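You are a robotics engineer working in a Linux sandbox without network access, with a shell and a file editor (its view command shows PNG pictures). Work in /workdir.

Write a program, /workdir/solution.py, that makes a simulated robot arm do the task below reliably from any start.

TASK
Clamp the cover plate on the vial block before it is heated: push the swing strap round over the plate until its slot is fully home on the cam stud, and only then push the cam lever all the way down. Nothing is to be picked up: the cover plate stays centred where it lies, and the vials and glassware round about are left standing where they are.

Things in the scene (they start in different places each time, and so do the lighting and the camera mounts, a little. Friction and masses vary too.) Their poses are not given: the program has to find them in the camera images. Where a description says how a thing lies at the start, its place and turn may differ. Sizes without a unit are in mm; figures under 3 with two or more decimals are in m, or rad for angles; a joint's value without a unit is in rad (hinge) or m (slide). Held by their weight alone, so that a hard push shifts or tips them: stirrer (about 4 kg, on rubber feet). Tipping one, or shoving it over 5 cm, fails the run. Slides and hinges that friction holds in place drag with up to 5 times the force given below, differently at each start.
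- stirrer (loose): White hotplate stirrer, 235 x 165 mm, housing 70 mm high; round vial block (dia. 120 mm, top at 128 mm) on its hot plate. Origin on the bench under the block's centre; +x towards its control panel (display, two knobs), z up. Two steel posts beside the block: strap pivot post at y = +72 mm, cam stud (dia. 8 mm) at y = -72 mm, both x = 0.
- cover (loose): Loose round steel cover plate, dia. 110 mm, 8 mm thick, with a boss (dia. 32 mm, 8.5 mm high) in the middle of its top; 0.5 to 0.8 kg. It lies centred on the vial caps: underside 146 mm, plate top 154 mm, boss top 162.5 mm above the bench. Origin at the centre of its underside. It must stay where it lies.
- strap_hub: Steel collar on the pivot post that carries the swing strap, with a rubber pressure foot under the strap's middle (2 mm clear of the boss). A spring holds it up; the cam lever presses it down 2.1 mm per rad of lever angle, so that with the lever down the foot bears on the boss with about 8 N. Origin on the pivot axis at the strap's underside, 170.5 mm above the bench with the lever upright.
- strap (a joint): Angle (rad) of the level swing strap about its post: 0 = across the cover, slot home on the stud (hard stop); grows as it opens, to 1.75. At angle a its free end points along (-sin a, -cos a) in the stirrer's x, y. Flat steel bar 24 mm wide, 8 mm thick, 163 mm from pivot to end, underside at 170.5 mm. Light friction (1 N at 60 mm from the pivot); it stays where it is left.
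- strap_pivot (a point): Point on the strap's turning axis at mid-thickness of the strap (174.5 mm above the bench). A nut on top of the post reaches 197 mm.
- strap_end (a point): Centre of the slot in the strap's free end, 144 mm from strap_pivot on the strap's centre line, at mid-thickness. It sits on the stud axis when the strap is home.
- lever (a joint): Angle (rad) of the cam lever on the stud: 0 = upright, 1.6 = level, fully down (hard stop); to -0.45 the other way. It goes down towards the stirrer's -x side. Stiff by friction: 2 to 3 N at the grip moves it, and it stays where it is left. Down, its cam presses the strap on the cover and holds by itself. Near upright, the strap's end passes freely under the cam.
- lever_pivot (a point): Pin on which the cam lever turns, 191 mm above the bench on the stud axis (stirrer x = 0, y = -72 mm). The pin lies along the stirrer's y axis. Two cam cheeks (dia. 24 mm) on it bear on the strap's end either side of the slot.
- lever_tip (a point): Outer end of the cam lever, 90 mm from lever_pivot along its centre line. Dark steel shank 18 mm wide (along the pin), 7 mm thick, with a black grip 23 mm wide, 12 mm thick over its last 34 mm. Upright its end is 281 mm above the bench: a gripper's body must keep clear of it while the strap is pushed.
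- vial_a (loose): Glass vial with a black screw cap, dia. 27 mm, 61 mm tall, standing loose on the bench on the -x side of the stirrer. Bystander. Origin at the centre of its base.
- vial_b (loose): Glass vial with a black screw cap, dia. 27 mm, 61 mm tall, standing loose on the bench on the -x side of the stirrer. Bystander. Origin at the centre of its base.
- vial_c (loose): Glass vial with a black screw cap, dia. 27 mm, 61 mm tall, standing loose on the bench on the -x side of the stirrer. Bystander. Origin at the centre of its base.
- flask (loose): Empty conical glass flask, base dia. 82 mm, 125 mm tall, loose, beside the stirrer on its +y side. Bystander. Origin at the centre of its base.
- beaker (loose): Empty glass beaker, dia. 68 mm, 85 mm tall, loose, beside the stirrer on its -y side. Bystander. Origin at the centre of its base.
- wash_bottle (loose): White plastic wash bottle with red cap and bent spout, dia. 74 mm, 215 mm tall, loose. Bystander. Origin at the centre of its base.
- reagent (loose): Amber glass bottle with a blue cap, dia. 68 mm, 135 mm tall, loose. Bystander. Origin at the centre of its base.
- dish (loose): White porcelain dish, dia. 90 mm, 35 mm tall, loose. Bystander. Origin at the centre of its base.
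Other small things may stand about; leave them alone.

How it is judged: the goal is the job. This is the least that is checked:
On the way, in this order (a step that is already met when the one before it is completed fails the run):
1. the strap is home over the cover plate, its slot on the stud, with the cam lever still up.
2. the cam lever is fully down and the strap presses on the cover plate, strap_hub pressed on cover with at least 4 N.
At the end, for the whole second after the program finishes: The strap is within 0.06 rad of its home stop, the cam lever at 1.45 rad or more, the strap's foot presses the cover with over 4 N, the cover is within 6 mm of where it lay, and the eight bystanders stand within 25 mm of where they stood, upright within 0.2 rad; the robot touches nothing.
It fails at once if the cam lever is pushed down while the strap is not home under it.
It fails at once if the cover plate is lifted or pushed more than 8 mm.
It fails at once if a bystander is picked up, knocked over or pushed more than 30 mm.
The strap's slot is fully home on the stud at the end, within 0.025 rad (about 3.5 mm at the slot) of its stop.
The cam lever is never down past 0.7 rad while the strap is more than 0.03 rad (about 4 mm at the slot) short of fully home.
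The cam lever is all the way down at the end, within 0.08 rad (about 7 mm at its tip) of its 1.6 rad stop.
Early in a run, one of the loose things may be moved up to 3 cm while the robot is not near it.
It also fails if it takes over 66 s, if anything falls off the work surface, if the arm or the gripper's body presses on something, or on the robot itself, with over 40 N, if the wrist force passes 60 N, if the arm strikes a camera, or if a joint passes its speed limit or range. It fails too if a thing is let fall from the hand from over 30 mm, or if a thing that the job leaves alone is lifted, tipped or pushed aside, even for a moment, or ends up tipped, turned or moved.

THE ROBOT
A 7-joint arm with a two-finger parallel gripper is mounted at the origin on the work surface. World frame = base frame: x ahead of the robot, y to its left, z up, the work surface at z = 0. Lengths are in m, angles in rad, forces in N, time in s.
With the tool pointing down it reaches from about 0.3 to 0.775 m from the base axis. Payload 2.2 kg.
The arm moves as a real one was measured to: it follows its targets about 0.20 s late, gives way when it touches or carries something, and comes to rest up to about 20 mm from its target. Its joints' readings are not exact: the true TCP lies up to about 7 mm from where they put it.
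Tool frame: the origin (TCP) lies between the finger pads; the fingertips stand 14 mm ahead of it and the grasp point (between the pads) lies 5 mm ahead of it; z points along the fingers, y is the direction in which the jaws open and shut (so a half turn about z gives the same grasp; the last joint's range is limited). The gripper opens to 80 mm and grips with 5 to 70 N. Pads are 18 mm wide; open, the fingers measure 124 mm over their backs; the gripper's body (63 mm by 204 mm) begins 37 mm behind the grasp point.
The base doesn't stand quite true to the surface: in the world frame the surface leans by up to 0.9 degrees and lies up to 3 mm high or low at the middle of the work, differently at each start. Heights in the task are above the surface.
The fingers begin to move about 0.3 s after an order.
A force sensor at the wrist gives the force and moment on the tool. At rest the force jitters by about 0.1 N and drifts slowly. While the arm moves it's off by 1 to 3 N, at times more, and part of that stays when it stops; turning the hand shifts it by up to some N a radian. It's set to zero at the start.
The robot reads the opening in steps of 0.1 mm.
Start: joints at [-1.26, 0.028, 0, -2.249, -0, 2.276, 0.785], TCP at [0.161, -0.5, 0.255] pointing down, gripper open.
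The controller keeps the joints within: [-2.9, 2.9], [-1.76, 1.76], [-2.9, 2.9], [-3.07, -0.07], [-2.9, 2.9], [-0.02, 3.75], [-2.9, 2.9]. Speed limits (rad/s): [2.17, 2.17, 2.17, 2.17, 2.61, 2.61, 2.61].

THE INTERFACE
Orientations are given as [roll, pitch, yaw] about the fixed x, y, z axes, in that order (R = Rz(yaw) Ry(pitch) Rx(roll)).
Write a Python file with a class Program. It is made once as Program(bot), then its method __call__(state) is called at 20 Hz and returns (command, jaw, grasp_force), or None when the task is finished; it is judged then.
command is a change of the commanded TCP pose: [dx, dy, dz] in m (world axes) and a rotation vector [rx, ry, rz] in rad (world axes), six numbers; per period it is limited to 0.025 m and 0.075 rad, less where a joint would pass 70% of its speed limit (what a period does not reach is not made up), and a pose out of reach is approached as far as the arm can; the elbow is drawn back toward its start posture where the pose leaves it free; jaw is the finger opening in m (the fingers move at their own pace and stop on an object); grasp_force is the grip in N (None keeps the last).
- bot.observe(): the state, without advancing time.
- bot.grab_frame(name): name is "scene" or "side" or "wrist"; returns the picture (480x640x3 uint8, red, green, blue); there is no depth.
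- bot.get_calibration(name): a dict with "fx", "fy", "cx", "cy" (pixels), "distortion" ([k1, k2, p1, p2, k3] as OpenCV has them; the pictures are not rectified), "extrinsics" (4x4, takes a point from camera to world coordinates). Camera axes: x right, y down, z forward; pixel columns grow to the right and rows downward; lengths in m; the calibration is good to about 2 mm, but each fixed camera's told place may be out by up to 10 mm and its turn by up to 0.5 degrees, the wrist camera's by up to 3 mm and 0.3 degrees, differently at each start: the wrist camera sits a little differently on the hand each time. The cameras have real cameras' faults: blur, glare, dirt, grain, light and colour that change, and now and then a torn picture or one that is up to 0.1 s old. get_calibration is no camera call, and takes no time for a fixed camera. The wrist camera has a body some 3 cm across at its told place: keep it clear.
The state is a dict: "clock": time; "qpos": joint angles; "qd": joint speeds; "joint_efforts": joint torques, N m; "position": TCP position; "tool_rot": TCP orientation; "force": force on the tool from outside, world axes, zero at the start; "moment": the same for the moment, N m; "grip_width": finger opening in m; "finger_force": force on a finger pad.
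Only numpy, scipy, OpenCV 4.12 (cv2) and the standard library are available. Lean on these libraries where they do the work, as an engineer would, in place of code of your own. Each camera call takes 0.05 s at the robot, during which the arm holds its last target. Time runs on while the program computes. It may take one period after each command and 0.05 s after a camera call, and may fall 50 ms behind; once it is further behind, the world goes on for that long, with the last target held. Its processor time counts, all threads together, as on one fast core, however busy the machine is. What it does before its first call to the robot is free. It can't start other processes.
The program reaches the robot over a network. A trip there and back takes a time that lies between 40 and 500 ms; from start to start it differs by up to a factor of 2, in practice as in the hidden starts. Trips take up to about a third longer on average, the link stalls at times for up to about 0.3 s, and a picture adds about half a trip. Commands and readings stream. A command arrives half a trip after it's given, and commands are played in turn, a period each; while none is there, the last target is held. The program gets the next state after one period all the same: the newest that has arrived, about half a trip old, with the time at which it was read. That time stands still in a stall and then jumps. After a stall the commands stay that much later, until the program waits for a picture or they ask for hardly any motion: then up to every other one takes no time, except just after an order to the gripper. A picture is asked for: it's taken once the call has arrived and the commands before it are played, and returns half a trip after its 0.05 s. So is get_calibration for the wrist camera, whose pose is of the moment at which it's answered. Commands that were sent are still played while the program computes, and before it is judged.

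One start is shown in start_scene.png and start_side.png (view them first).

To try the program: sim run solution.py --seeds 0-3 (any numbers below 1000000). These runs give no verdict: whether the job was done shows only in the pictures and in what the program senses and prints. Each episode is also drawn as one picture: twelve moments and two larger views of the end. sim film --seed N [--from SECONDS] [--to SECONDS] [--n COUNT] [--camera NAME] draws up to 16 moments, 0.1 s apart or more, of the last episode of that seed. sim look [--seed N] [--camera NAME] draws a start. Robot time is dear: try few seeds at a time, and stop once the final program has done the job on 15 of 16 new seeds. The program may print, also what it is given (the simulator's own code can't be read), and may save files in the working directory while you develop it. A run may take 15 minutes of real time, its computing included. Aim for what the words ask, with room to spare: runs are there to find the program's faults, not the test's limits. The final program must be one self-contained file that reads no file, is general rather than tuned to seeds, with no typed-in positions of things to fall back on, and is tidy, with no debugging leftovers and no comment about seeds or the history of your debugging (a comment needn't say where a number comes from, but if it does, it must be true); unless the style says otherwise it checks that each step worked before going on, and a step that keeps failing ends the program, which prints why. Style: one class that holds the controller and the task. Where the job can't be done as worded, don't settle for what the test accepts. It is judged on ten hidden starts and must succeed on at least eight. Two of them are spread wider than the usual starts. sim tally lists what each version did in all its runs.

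```bash
cd /workdir; ls -la; sim --help; nproc; python3 -V
```

View /workdir/start_scene.png

View /workdir/start_side.png

```text
total 648
drwxr-xr-x  3 agent agent   4096 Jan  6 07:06 .
drwxr-xr-x 23 root  root    4096 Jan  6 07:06 ..
drwxr-xr-x  2 agent agent   4096 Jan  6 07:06 pics
-rw-r--r--  1 agent agent 329427 Jan  1  1970 start_scene.png
-rw-r--r--  1 agent agent 316276 Jan  1  1970 start_side.png
usage: sim [-h] {run,look,film,tally} ...

positional arguments:
  {run,look,film,tally}

options:
  -h, --help            show this help message and exit
4
Python 3.13.15
```

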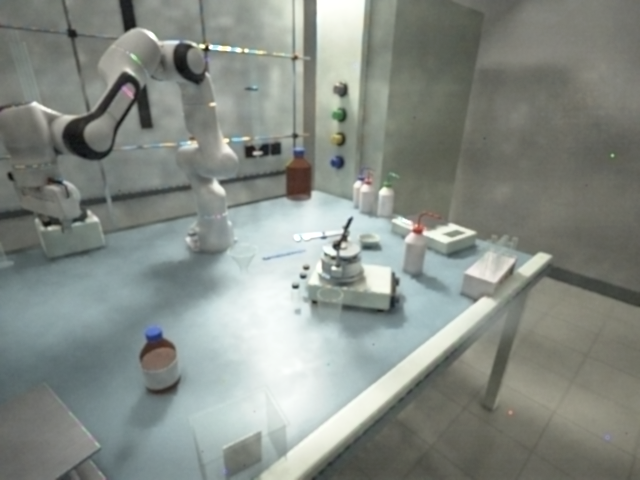

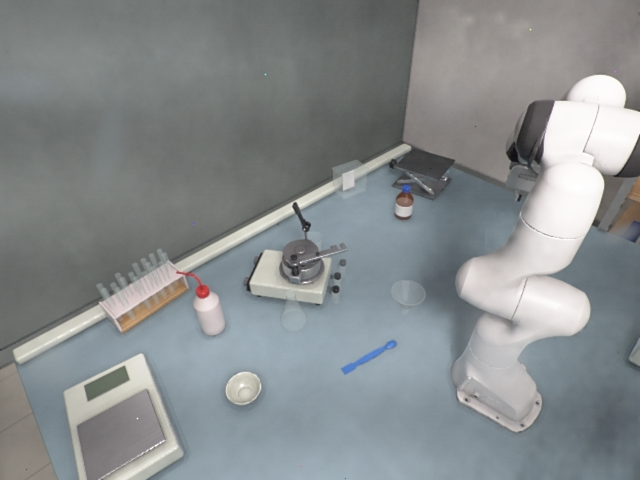

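```bash
cd /workdir; for c in run look film tally; do sim $c --help; done; ls pics; python3 -c "import cv2,scipy,numpy;print(cv2.__version__,scipy.__version__,numpy.__version__)"; pip list 2>/dev/null
```

```bash
cd /workdir; for s in 0 1 2 3; do sim look --seed $s; done; sim look --seed 0 --camera wrist; ls -la pics
```

```text
usage: sim run [-h] [--seeds SEEDS] [--film] program

positional arguments:
  program

options:
  -h, --help     show this help message and exit
  --seeds SEEDS
  --film
usage: sim look [-h] [--seed SEED] [--camera CAMERA]

options:
  -h, --help       show this help message and exit
  --seed SEED
  --camera CAMERA
usage: sim film [-h] [--seed SEED] [--from START] [--to STOP] [--n N]
                [--camera CAMERA]

options:
  -h, --help       show this help message and exit
  --seed SEED
  --from START
  --to STOP
  --n N
  --camera CAMERA
usage: sim tally [-h] [program]

positional arguments:
  program

options:
  -h, --help  show this help message and exit
4.12.0 1.16.1 2.3.5
```

```text
picture: /workdir/pics/look_1.png
picture: /workdir/pics/look_2.png
picture: /workdir/pics/look_3.png
picture: /workdir/pics/look_4.png
picture: /workdir/pics/look_5.png
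total 1552
drwxr-xr-x 2 agent agent   4096 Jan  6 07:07 .
drwxr-xr-x 3 agent agent   4096 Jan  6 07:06 ..
-rw-r--r-- 1 agent agent 369496 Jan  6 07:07 look_1.png
-rw-r--r-- 1 agent agent 310504 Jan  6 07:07 look_2.png
-rw-r--r-- 1 agent agent 314311 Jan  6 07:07 look_3.png
-rw-r--r-- 1 agent agent 315450 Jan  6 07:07 look_4.png
-rw-r--r-- 1 agent agent 258319 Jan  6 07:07 look_5.png
```

View /workdir/pics/look_1.png

View /workdir/pics/look_2.png

View /workdir/pics/look_3.png

View /workdir/pics/look_5.png

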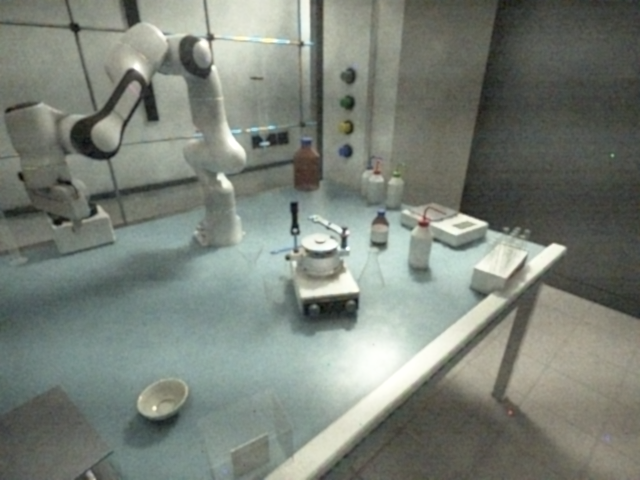

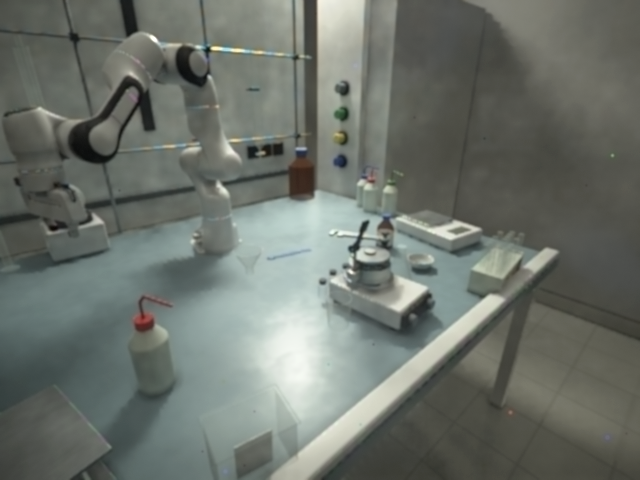

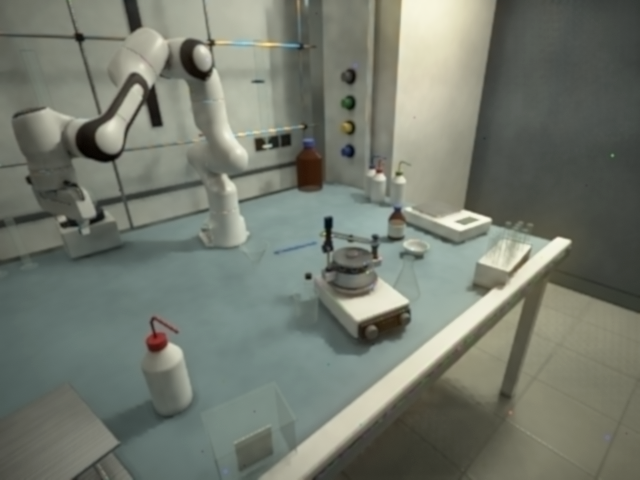

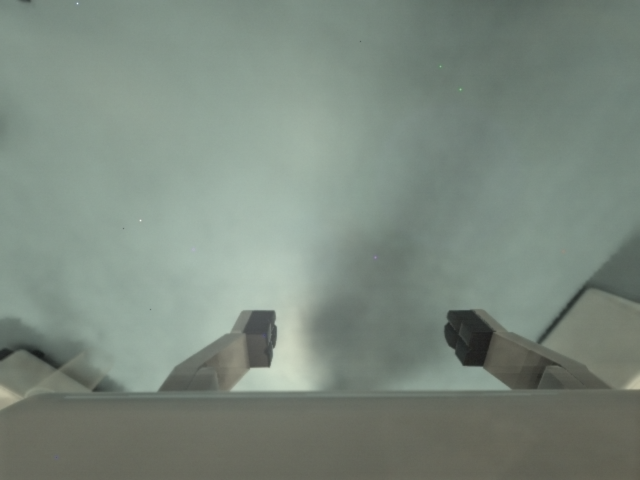

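```bash
cd /workdir; mkdir -p data; cat > survey.py <<'E'
import numpy as np, cv2, pickle, time, os
from scipy.spatial.transform import Rotation as Ro
np.set_printoptions(precision=4,suppress=True)
class Program:
    def __init__(s,bot):
        s.bot=bot; s.g=s.run(); s.rec=[]; s.log=[]
        s.tag=str(int(time.time()*1000)%10**8)
    def __call__(s,st):
        s.st=st; s.log.append((dict(st),getattr(s,'p',None)))
        return next(s.g,None)
    def snap(s,n):
        im=s.bot.grab_frame(n); c=s.bot.get_calibration(n); s.rec.append((n,im,c,s.bot.observe()))
        return c
    def move(s,p,R,T):
        p0,R0=s.p.copy(),s.R; rv=(R*R0.inv()).as_rotvec(); n=int(T*20); last=0
        for i in range(1,n+1):
            u=i/n; u=u*u*(3-2*u); d=u-last; last=u
            s.p=p0+(np.array(p)-p0)*u
            yield np.r_[(np.array(p)-p0)*d,rv*d],0.0,20
        s.R=R
        for i in range(16): yield np.zeros(6),0.0,20
    def run(s):
        print(s.st)
        s.p=np.array(s.st['position']); s.R=Ro.from_euler('xyz',s.st['tool_rot'])
        for n in ('scene','side','wrist'): print(n,s.snap(n))
        down=lambda y:Ro.from_euler('xyz',[np.pi,0,y])
        yield from s.move([.25,-.42,.42],down(-1.0),1.5)
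        for p,y,T in (([.45,0,.45],0,3),([.45,0,.35],0,1),([.45,.1,.35],0,1),([.45,-.1,.35],0,1.5),([.55,0,.35],0,1.5)):
            yield from s.move(p,down(y),T)
            c=s.snap('wrist'); print(s.st['clock'],p,s.st['position'],s.st['tool_rot'],s.st['force'],s.st['qpos'])
        s.snap('scene');s.snap('side')
        pickle.dump((s.rec,s.log),open(f'data/survey_{s.tag}.pkl','wb')); print(s.tag)
E
sim run survey.py --seeds 0-2; ls data
```

```text
seed 0: ran (17.23 s)
  peaks (forces smoothed over 0.04 s; joint_speed as a share of its limit): {'wrist_N': 0.74, 'joint_speed': 0.18}
  printed:
    {'clock': 0.0, 'qpos': array([-1.2601,  0.0298,  0.0001, -2.2539, -0.    ,  2.276 ,  0.7854]), 'qd': array([-0.0017, -0.0005, -0.0013,  0.0003,  0.0008,  0.0023,  0.0003]), 'joint_efforts': array([ -0.0996, -29.7998,  -0.0219,  21.9292,   0.4766,   2.5761,
             0.0339]), 'position': array([ 0.1599, -0.4977,  0.2514]), 'tool_rot': array([-3.1416,  0.0078, -1.26  ]), 'force': array([0., 0., 0.]), 'moment': array([-0.0021, -0.0013, -0.0031]), 'finger_force': 0.0, 'grip_width': 0.080512}
    scene {'fx': 349.69333333333327, 'fy': 349.48, 'cx': 320.84666666666664, 'cy': 244.40666666666667, 'distortion': array([0., 0., 0., 0., 0.]), 'extrinsics': array([[ 0.6675,  0.3207, -0.672 ,  1.2047],
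           [ 0.7445, -0.2761,  0.6079, -0.5658],
           [ 0.0094, -0.906 , -0.4231,  0.596 ],
           [ 0.    ,  0.    ,  0.    ,  1.    ]])}
    side {'fx': 392.82, 'fy': 392.22, 'cx': 321.86, 'cy': 243.25, 'distortion': array([-0.0536,  0.0599,  0.0004,  0.0013, -0.0205]), 'extrinsics': array([[-0.6815, -0.4723,  0.559 , -0.1155],
           [-0.7318,  0.4313, -0.5277,  0.6532],
           [ 0.0082, -0.7687, -0.6396,  0.9349],
           [ 0.    ,  0.    ,  0.    ,  1.    ]])}
    wrist {'fx': 231.52289950576605, 'fy': 231.62570016474467, 'cx': 321.13690280065896, 'cy': 240.868039538715, 'distortion': array([0., 0., 0., 0., 0.]), 'extrinsics': array([[-0.9522, -0.2878, -0.1026,  0.1983],
           [-0.3056,  0.8973,  0.3186, -0.559 ],
           [ 0.0004,  0.3347, -0.9423,  0.329 ],
           [ 0.    ,  0.    ,  0.    ,  1.    ]])}
    6.5 [0.45, 0, 0.45] [ 0.4463 -0.0021  0.4447] [-3.1349 -0.0091  0.0096] [-1.4107 -0.3799 -0.2254] [-0.281  -0.3779  0.2325 -2.1683  0.0951  1.8072  0.6898]
    8.5333 [0.45, 0, 0.35] [ 0.4474 -0.0019  0.3493] [-3.1304  0.0147  0.0092] [-1.4282 -0.3714  0.1082] [-0.1422 -0.3085  0.1248 -2.3535  0.0542  2.0317  0.7282]
    10.525 [0.45, 0.1, 0.35] [0.4422 0.0948 0.3471] [3.1397 0.0108 0.0106] [-1.3949 -0.465  -0.0537] [ 0.0442 -0.2951  0.1561 -2.346   0.0509  2.0428  0.9448]
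    13.025 [0.45, -0.1, 0.35] [ 0.4425 -0.0981  0.3472] [-3.1311  0.0091 -0.0134] [-0.977  -0.7186 -0.0758] [-0.1003 -0.2902 -0.1131 -2.3431 -0.0267  2.0436  0.6026]
    15.4917 [0.55, 0, 0.35] [ 0.5454 -0.0063  0.3459] [ 3.1286 -0.008   0.0157] [-1.6798 -0.7388 -0.0374] [-0.0488 -0.021   0.0408 -2.0606 -0.0135  2.048   0.7679]
    19292454
seed 1: ran (17.37 s)
  peaks (forces smoothed over 0.04 s; joint_speed as a share of its limit): {'wrist_N': 0.86, 'joint_speed': 0.18}
  printed:
    {'clock': 0.0, 'qpos': array([-1.2601,  0.0298,  0.0001, -2.254 ,  0.    ,  2.276 ,  0.7854]), 'qd': array([-0.0014,  0.0002,  0.0017,  0.0019,  0.0012,  0.0011,  0.0004]), 'joint_efforts': array([  0.3319, -29.8753,   0.4084,  21.9154,   0.4998,   2.579 ,
             0.0333]), 'position': array([ 0.1599, -0.4977,  0.2514]), 'tool_rot': array([-3.1416,  0.0077, -1.26  ]), 'force': array([0., 0., 0.]), 'moment': array([ 0.0031, -0.007 ,  0.0021]), 'finger_force': 0.0, 'grip_width': 0.080512}
    scene {'fx': 349.69333333333327, 'fy': 349.48, 'cx': 320.84666666666664, 'cy': 244.40666666666667, 'distortion': array([0., 0., 0., 0., 0.]), 'extrinsics': array([[ 0.6801,  0.2843, -0.6757,  1.216 ],
           [ 0.7331, -0.2624,  0.6275, -0.5806],
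           [ 0.0011, -0.9221, -0.3869,  0.5483],
           [ 0.    ,  0.    ,  0.    ,  1.    ]])}
    side {'fx': 392.82, 'fy': 392.22, 'cx': 321.86, 'cy': 243.25, 'distortion': array([-0.0536,  0.0599,  0.0004,  0.0013, -0.0205]), 'extrinsics': array([[-0.7036, -0.4554,  0.5455, -0.1043],
           [-0.7105,  0.4576, -0.5346,  0.6756],
           [-0.0061, -0.7637, -0.6455,  0.9492],
           [ 0.    ,  0.    ,  0.    ,  1.    ]])}
    wrist {'fx': 231.52289950576605, 'fy': 231.62570016474467, 'cx': 321.13690280065896, 'cy': 240.868039538715, 'distortion': array([0., 0., 0., 0., 0.]), 'extrinsics': array([[-0.9522, -0.2878, -0.1026,  0.1983],
           [-0.3056,  0.8973,  0.3186, -0.559 ],
           [ 0.0004,  0.3347, -0.9423,  0.329 ],
           [ 0.    ,  0.    ,  0.    ,  1.    ]])}
    6.5083 [0.45, 0, 0.45] [ 0.4463 -0.0021  0.4447] [-3.1349 -0.009   0.0096] [ 0.2005  1.1553 -0.0122] [-0.2801 -0.3778  0.2318 -2.1683  0.0948  1.8072  0.6901]
    8.5333 [0.45, 0, 0.35] [ 0.4474 -0.0019  0.3493] [-3.1303  0.0148  0.0092] [0.3519 1.1079 0.3598] [-0.1426 -0.3084  0.1252 -2.3533  0.0543  2.0315  0.7281]
    10.525 [0.45, 0.1, 0.35] [0.4422 0.0948 0.3472] [3.1398 0.0107 0.0105] [0.5351 1.0382 0.1458] [ 0.0447 -0.2951  0.1557 -2.3459  0.0509  2.0428  0.9449]
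    13.0333 [0.45, -0.1, 0.35] [ 0.4425 -0.0981  0.3472] [-3.1309  0.009  -0.0136] [0.3405 1.2142 0.4726] [-0.0996 -0.2901 -0.1139 -2.343  -0.0267  2.0436  0.6027]
    15.5333 [0.55, 0, 0.35] [ 0.5454 -0.0063  0.3459] [ 3.1286 -0.008   0.0156] [ 0.3323  0.9658 -0.2141] [-0.0488 -0.021   0.0407 -2.0606 -0.0135  2.0479  0.7679]
    19292453
seed 2: ran (18.04 s)
  peaks (forces smoothed over 0.04 s; joint_speed as a share of its limit): {'wrist_N': 1.82, 'joint_speed': 0.18}
  printed:
    {'clock': 0.0, 'qpos': array([-1.2601,  0.0298,  0.0001, -2.2539, -0.    ,  2.2761,  0.7854]), 'qd': array([ 0.001 ,  0.0004,  0.0011, -0.0016,  0.0006,  0.0004,  0.0003]), 'joint_efforts': array([ -0.2023, -29.773 ,  -0.1547,  21.9394,   0.487 ,   2.5803,
            -0.0014]), 'position': array([ 0.1599, -0.4977,  0.2514]), 'tool_rot': array([ 3.1416,  0.0077, -1.2599]), 'force': array([0., 0., 0.]), 'moment': array([ 0.0008,  0.004 , -0.0022]), 'finger_force': 0.0, 'grip_width': 0.080512}
    scene {'fx': 349.69333333333327, 'fy': 349.48, 'cx': 320.84666666666664, 'cy': 244.40666666666667, 'distortion': array([0., 0., 0., 0., 0.]), 'extrinsics': array([[ 0.6582,  0.3103, -0.6859,  1.2211],
           [ 0.7527, -0.2842,  0.5938, -0.5574],
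           [-0.0107, -0.9072, -0.4206,  0.5753],
           [ 0.    ,  0.    ,  0.    ,  1.    ]])}
    side {'fx': 392.82, 'fy': 392.22, 'cx': 321.86, 'cy': 243.25, 'distortion': array([-0.0536,  0.0599,  0.0004,  0.0013, -0.0205]), 'extrinsics': array([[-0.6896, -0.4588,  0.5604, -0.1213],
           [-0.7242,  0.4468, -0.5253,  0.6712],
           [-0.0093, -0.768 , -0.6403,  0.9685],
           [ 0.    ,  0.    ,  0.    ,  1.    ]])}
    wrist {'fx': 231.52289950576605, 'fy': 231.62570016474467, 'cx': 321.13690280065896, 'cy': 240.868039538715, 'distortion': array([0., 0., 0., 0., 0.]), 'extrinsics': array([[-0.9522, -0.2878, -0.1026,  0.1983],
           [-0.3056,  0.8973,  0.3186, -0.559 ],
           [ 0.0004,  0.3347, -0.9423,  0.329 ],
           [ 0.    ,  0.    ,  0.    ,  1.    ]])}
    6.7167 [0.45, 0, 0.45] [ 0.4462 -0.0022  0.4447] [-3.135  -0.0084  0.0094] [ 0.0035  0.1892 -0.3638] [-0.2943 -0.3791  0.2435 -2.168   0.0993  1.8059  0.686 ]
    8.8833 [0.45, 0, 0.35] [ 0.4474 -0.0019  0.3492] [-3.1303  0.0148  0.0091] [ 0.2023 -0.094  -0.0594] [-0.1438 -0.3086  0.1262 -2.3536  0.0547  2.0316  0.7279]
    10.9417 [0.45, 0.1, 0.35] [0.4422 0.0945 0.3471] [3.1379 0.0105 0.011 ] [ 0.0922 -0.2057 -0.1461] [ 0.0378 -0.2954  0.1621 -2.346   0.0508  2.0427  0.9438]
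    13.5667 [0.45, -0.1, 0.35] [ 0.4425 -0.098   0.3472] [-3.1305  0.009  -0.0137] [-0.3872  0.2687 -0.0358] [-0.0979 -0.2903 -0.1155 -2.3431 -0.0267  2.0435  0.6031]
    16.1333 [0.55, 0, 0.35] [ 0.5453 -0.0063  0.3459] [ 3.1286 -0.008   0.0156] [-0.2696  0.408   0.1539] [-0.0488 -0.021   0.0408 -2.0607 -0.0134  2.0479  0.768 ]
    19292453
seed 0 drawn, picture: /workdir/pics/film_3_0.png
seed 1 drawn, picture: /workdir/pics/film_3_1.png
seed 2 drawn, picture: /workdir/pics/film_3_2.png
3 run
survey_19292453.pkl
survey_19292454.pkl
```

```bash
cd /workdir; cat > v.py <<'E'
import pickle,sys,cv2,numpy as np
from scipy.spatial.transform import Rotation as Ro
np.set_printoptions(precision=4,suppress=True)
for k,f in enumerate(sys.argv[1:]):
    rec,log=pickle.load(open(f,'rb'))
    ims=[r[1] for r in rec[3:9]]
    cv2.imwrite(f'v{k}.png',np.vstack([np.hstack(ims[i:i+2]) for i in (0,2,4)])[...,::-1])
    for n,im,c,st in rec:
        if n=='wrist':
            T=np.eye(4);T[:3,:3]=Ro.from_euler('xyz',st['tool_rot']).as_matrix();T[:3,3]=st['position']
            X=np.linalg.inv(T)@c['extrinsics']
    print(X)
E
python3 v.py data/survey_*
```

View /workdir/v0.png

View /workdir/v1.png

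View /workdir/pics/film_3_1.png

```text
[[-0.0003 -0.9449 -0.3274  0.0695]
 [ 1.     -0.0004  0.0003 -0.0179]
 [-0.0004 -0.3274  0.9449 -0.0781]
 [ 0.      0.      0.      1.    ]]
[[-0.0003 -0.9449 -0.3274  0.0695]
 [ 1.     -0.0004  0.0003 -0.0179]
 [-0.0004 -0.3274  0.9449 -0.0782]
 [ 0.      0.      0.      1.    ]]
```

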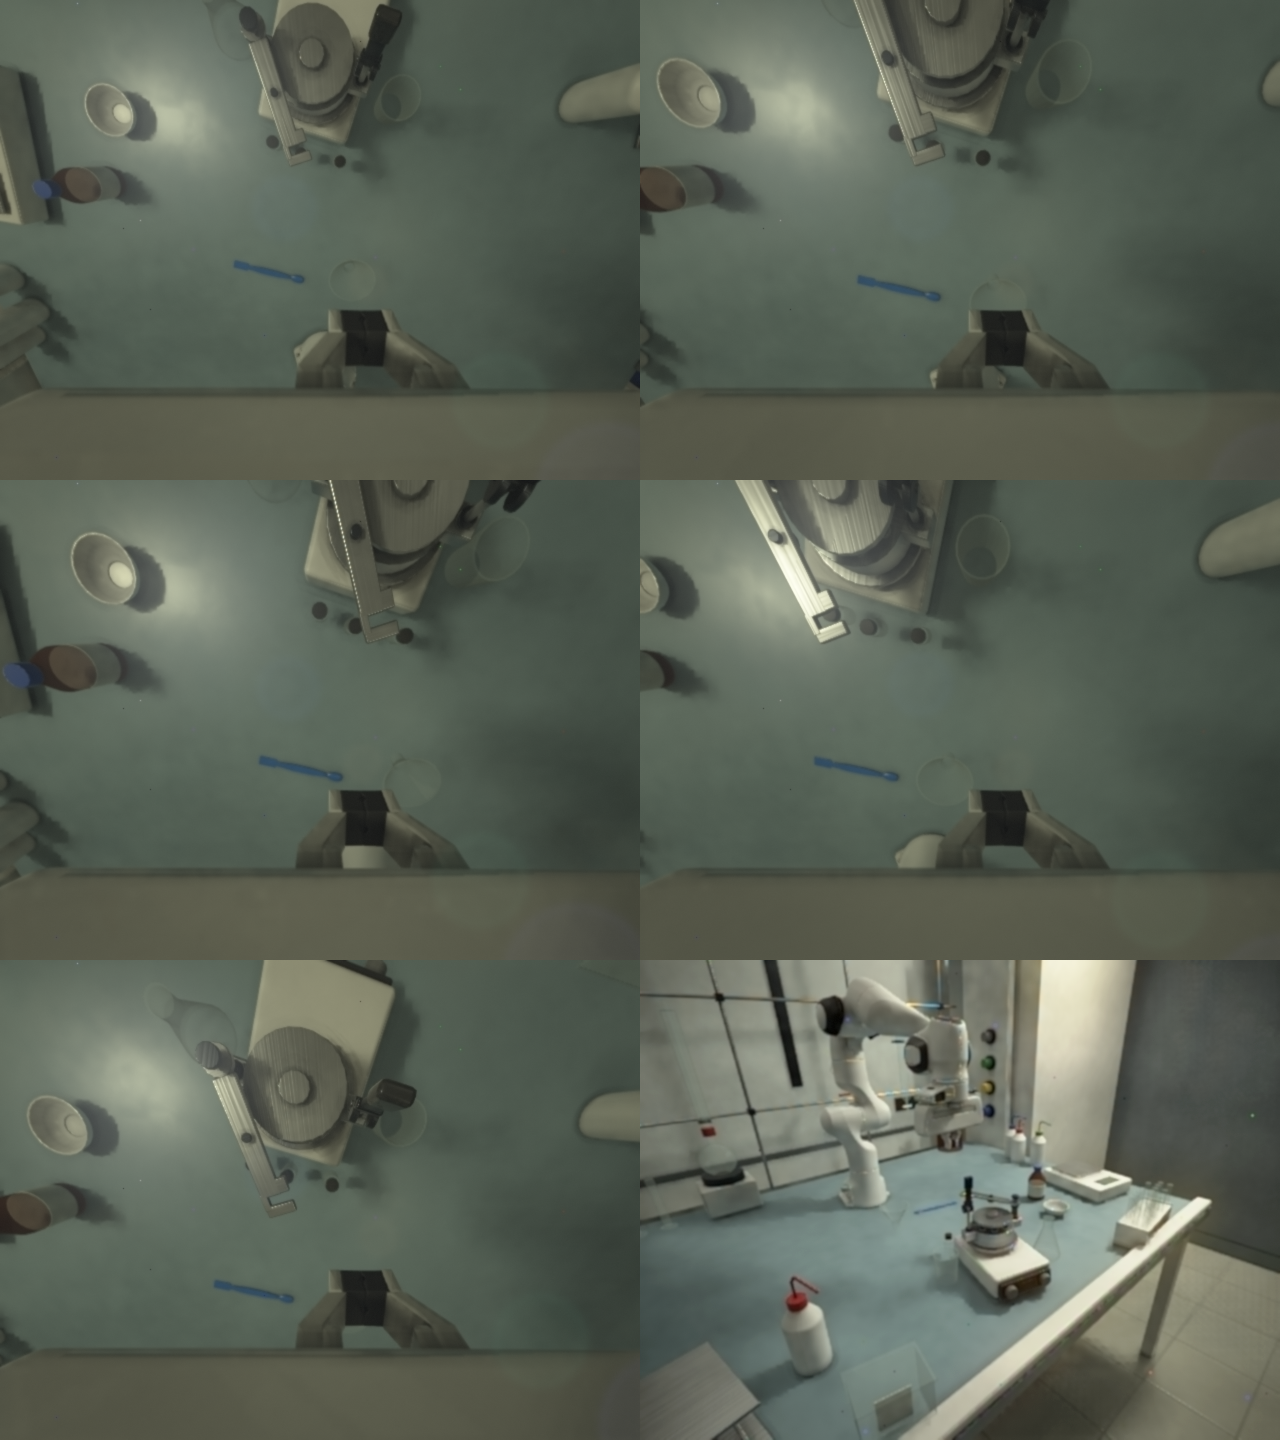

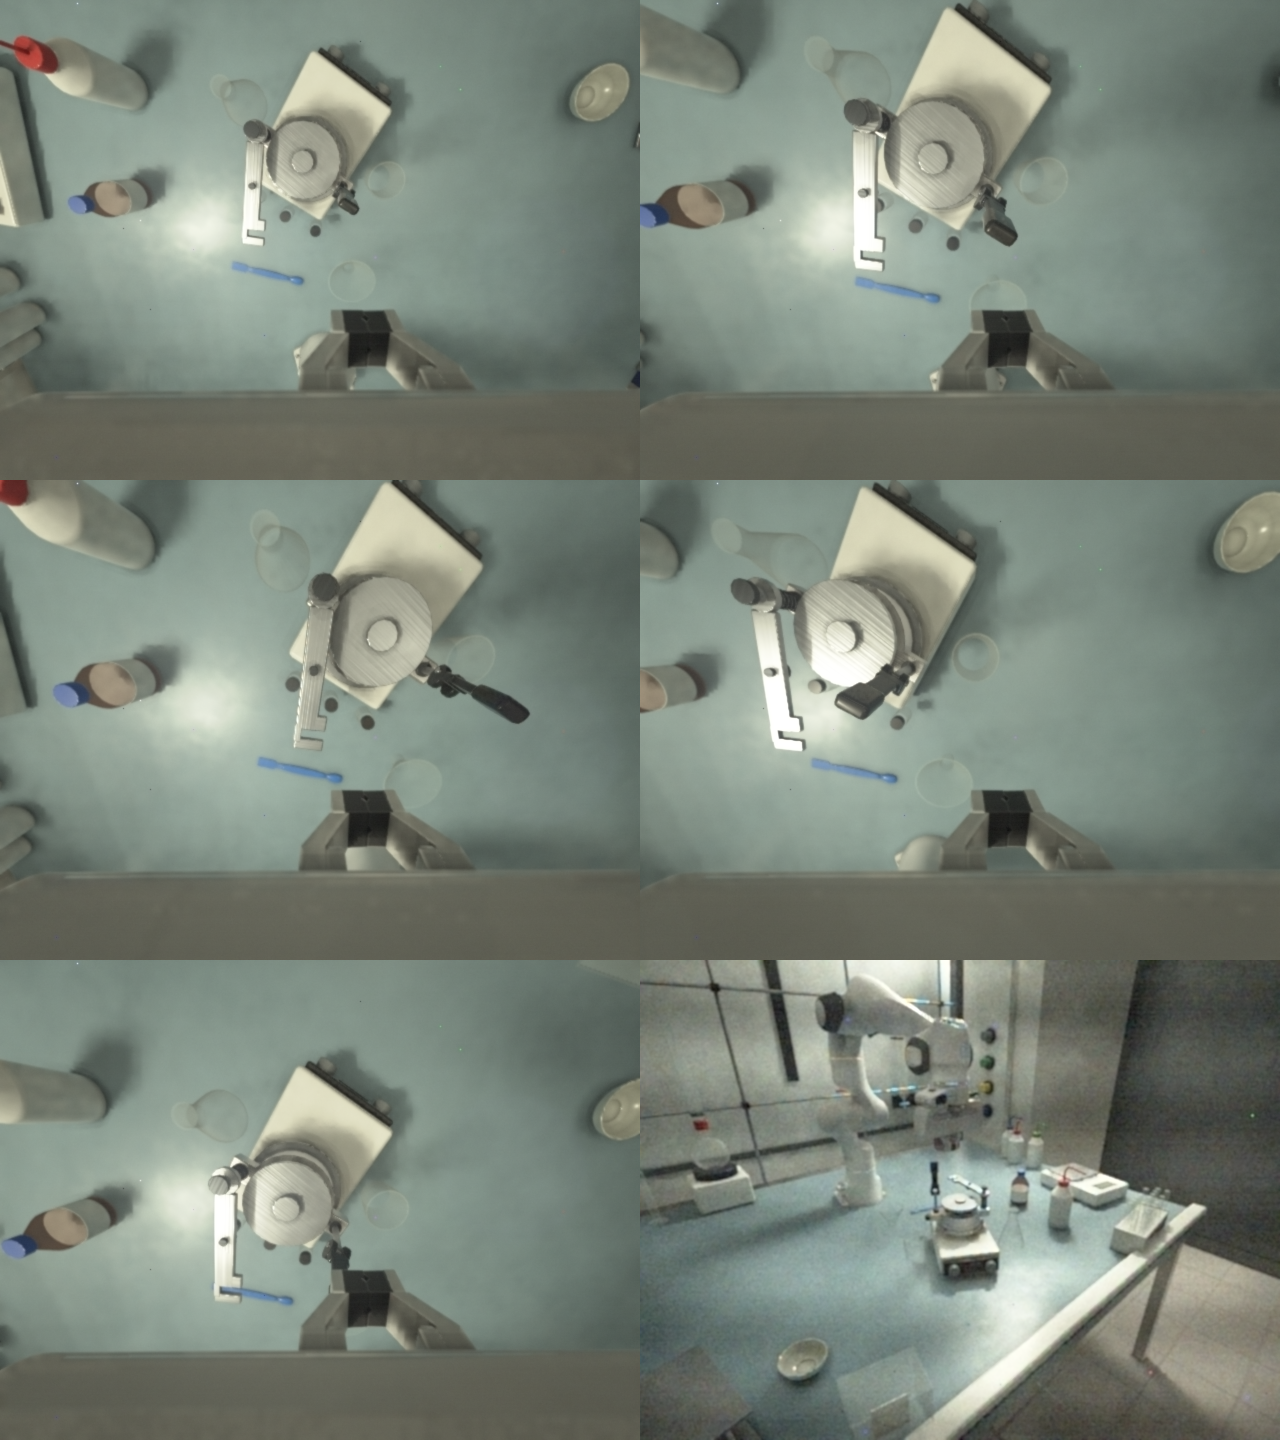

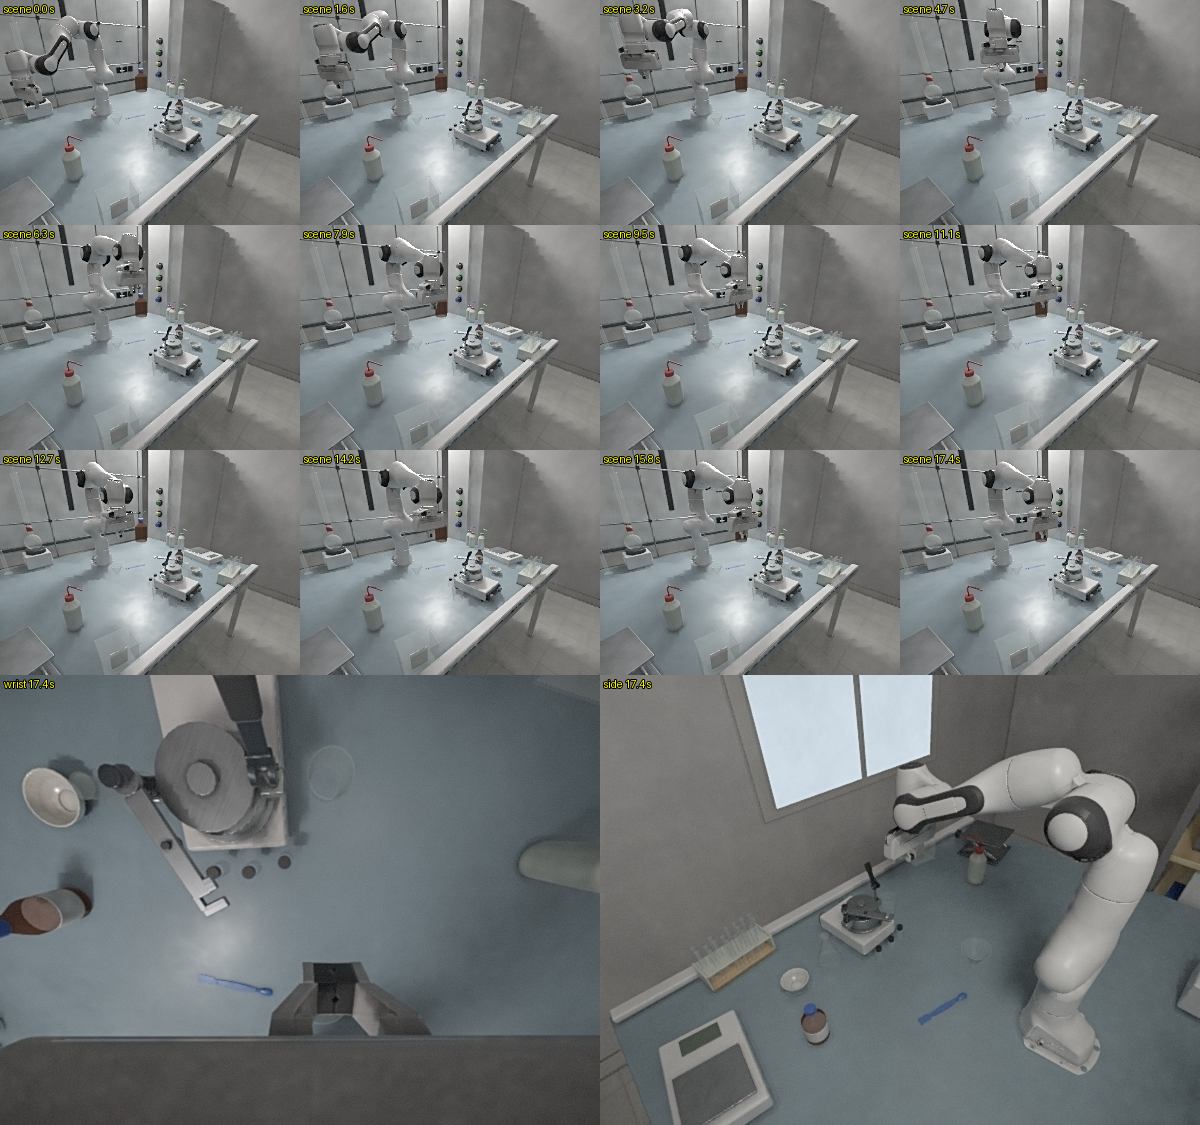

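```bash
cd /workdir; cat > v2.py <<'E'
import pickle,sys,cv2,numpy as np
np.set_printoptions(precision=4,suppress=True,linewidth=150)
rec,log=pickle.load(open('data/survey_19292454.pkl','rb'))
rec2,_=pickle.load(open('data/survey_19292453.pkl','rb'))
z=lambda im,x,y:cv2.resize(im[y:y+240,x:x+260],None,fx=3,fy=3,interpolation=cv2.INTER_CUBIC)
cv2.imwrite('z.png',np.vstack([np.hstack([z(rec[4][1],180,50),z(rec[5][1],280,50)]),np.hstack([z(rec2[7][1],180,40),z(rec[5][1],240,200)])])[...,::-1])
for st,p in log[25:150:4]: print(round(st['clock'],2),p,st['position'],(st['position']-p)*1000,st['force'])
E
python3 v2.py
```

View /workdir/z.png

```text
1.66 [ 0.2433 -0.4258  0.4075] [ 0.2251 -0.4452  0.3654] [-18.2434 -19.4242 -42.1383] [0.1344 0.3326 0.5962]
1.86 [ 0.2497 -0.4203  0.4195] [ 0.2385 -0.4323  0.3929] [-11.239  -12.0345 -26.5641] [ 0.7804 -0.5857 -0.0544]
2.05 [ 0.25 -0.42  0.42] [ 0.2466 -0.4247  0.4095] [ -3.4341  -4.7198 -10.4624] [0.8569 0.5248 0.3811]
2.26 [ 0.25 -0.42  0.42] [ 0.2488 -0.4228  0.4139] [-1.1652 -2.8079 -6.1199] [-0.5101  0.4085 -0.3351]
2.46 [ 0.25 -0.42  0.42] [ 0.2488 -0.4226  0.4138] [-1.2138 -2.5817 -6.1975] [-0.6103  0.2761 -0.4899]
2.65 [ 0.25 -0.42  0.42] [ 0.2493 -0.4223  0.4138] [-0.721  -2.2586 -6.225 ] [-0.1463  0.1558 -0.4345]
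2.86 [ 0.2515 -0.417   0.4202] [ 0.2496 -0.4221  0.4138] [-1.8536 -5.1213 -6.3962] [-0.4982  0.0903 -0.3531]
3.04 [ 0.2575 -0.4042  0.4211] [ 0.2502 -0.4215  0.4138] [ -7.3619 -17.3467  -7.3475] [-0.5377  0.1735  0.0122]
3.25 [ 0.2677 -0.3828  0.4227] [ 0.2558 -0.4163  0.4142] [-11.8676 -33.4548  -8.446 ] [-0.5381 -0.4614  0.0573]
3.46 [ 0.2812 -0.3544  0.4247] [ 0.2666 -0.4015  0.4172] [-14.6541 -47.1141  -7.5022] [-0.6533  0.1046  0.2183]
3.66 [ 0.2975 -0.3203  0.4271] [ 0.2805 -0.3763  0.42  ] [-17.0142 -55.95    -7.1238] [-1.4518 -0.7063 -0.956 ]
3.85 [ 0.3156 -0.2822  0.4298] [ 0.2964 -0.3448  0.4229] [-19.2158 -62.6266  -6.9569] [ 0.3831 -0.4739  0.2791]
4.05 [ 0.3351 -0.2414  0.4328] [ 0.3146 -0.3071  0.426 ] [-20.4706 -65.6695  -6.8003] [-0.4696 -0.1285  0.2083]
4.25 [ 0.355  -0.1995  0.4357] [ 0.3337 -0.266   0.429 ] [-21.2937 -66.4766  -6.7205] [-0.5776 -1.2904  0.7339]
4.45 [ 0.3748 -0.158   0.4387] [ 0.3532 -0.2231  0.4321] [-21.5782 -65.159   -6.6369] [-0.1807  0.7826 -1.3659]
4.64 [ 0.3937 -0.1183  0.4415] [ 0.3716 -0.1821  0.4349] [-22.0966 -63.7368  -6.6645] [ 0.345   0.0119 -0.4403]
4.85 [ 0.4109 -0.082   0.4441] [ 0.3894 -0.1388  0.4356] [-21.5344 -56.8035  -8.5375] [-0.7461 -1.2343 -0.7644]
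5.04 [ 0.4259 -0.0506  0.4464] [ 0.4021 -0.1017  0.4364] [-23.8464 -51.1436 -10.0282] [-1.2194 -0.7654 -1.0468]
5.26 [ 0.4378 -0.0255  0.4482] [ 0.4151 -0.0652  0.4408] [-22.7334 -39.6927  -7.337 ] [-0.9255 -1.1717  0.4034]
5.46 [ 0.4461 -0.0083  0.4494] [ 0.4271 -0.038   0.443 ] [-18.9737 -29.7438  -6.3947] [-2.0839 -0.2915  0.1794]
5.66 [ 0.4498 -0.0003  0.45  ] [ 0.4372 -0.0178  0.4439] [-12.6105 -17.4082  -6.0563] [-0.8329 -0.0128  0.2022]
5.86 [0.45 0.   0.45] [ 0.4439 -0.0046  0.4442] [-6.0593 -4.6098 -5.8301] [-0.9954 -0.4463 -0.1767]
6.06 [0.45 0.   0.45] [ 0.4463 -0.0011  0.4444] [-3.7374 -1.0902 -5.6266] [-1.2654 -0.123  -0.2698]
6.25 [0.45 0.   0.45] [ 0.4465 -0.0021  0.4446] [-3.5495 -2.1448 -5.3973] [-1.4605 -0.6506 -0.2681]
6.45 [0.45 0.   0.45] [ 0.4463 -0.0022  0.4447] [-3.6719 -2.1982 -5.2925] [-1.3162 -0.3355 -0.2708]
6.89 [0.45   0.     0.4439] [ 0.4462 -0.0018  0.4446] [-3.793  -1.8077  0.7111] [-1.4464 -0.3162  0.012 ]
7.09 [0.45   0.     0.4218] [ 0.4465 -0.0018  0.4427] [-3.4826 -1.8055 20.8278] [-1.7648 -0.0472  0.859 ]
7.28 [0.45   0.     0.3925] [ 0.4474 -0.0019  0.4281] [-2.6238 -1.8886 35.5357] [-1.1663 -0.7593  0.1297]
7.47 [0.45   0.     0.3656] [ 0.4486 -0.002   0.4003] [-1.3982 -2.0497 34.6293] [-1.6873  0.1968  0.0025]
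7.69 [0.45   0.     0.3507] [ 0.4485 -0.0021  0.3697] [-1.524  -2.0532 18.9548] [-2.0906 -0.1424 -0.0274]
7.88 [0.45 0.   0.35] [ 0.4476 -0.002   0.3522] [-2.4028 -2.0496  2.245 ] [-1.387  -0.006  -0.0288]
8.09 [0.45 0.   0.35] [ 0.4473 -0.002   0.3488] [-2.7213 -1.9627 -1.2363] [-1.3929 -0.2108  0.1968]
```

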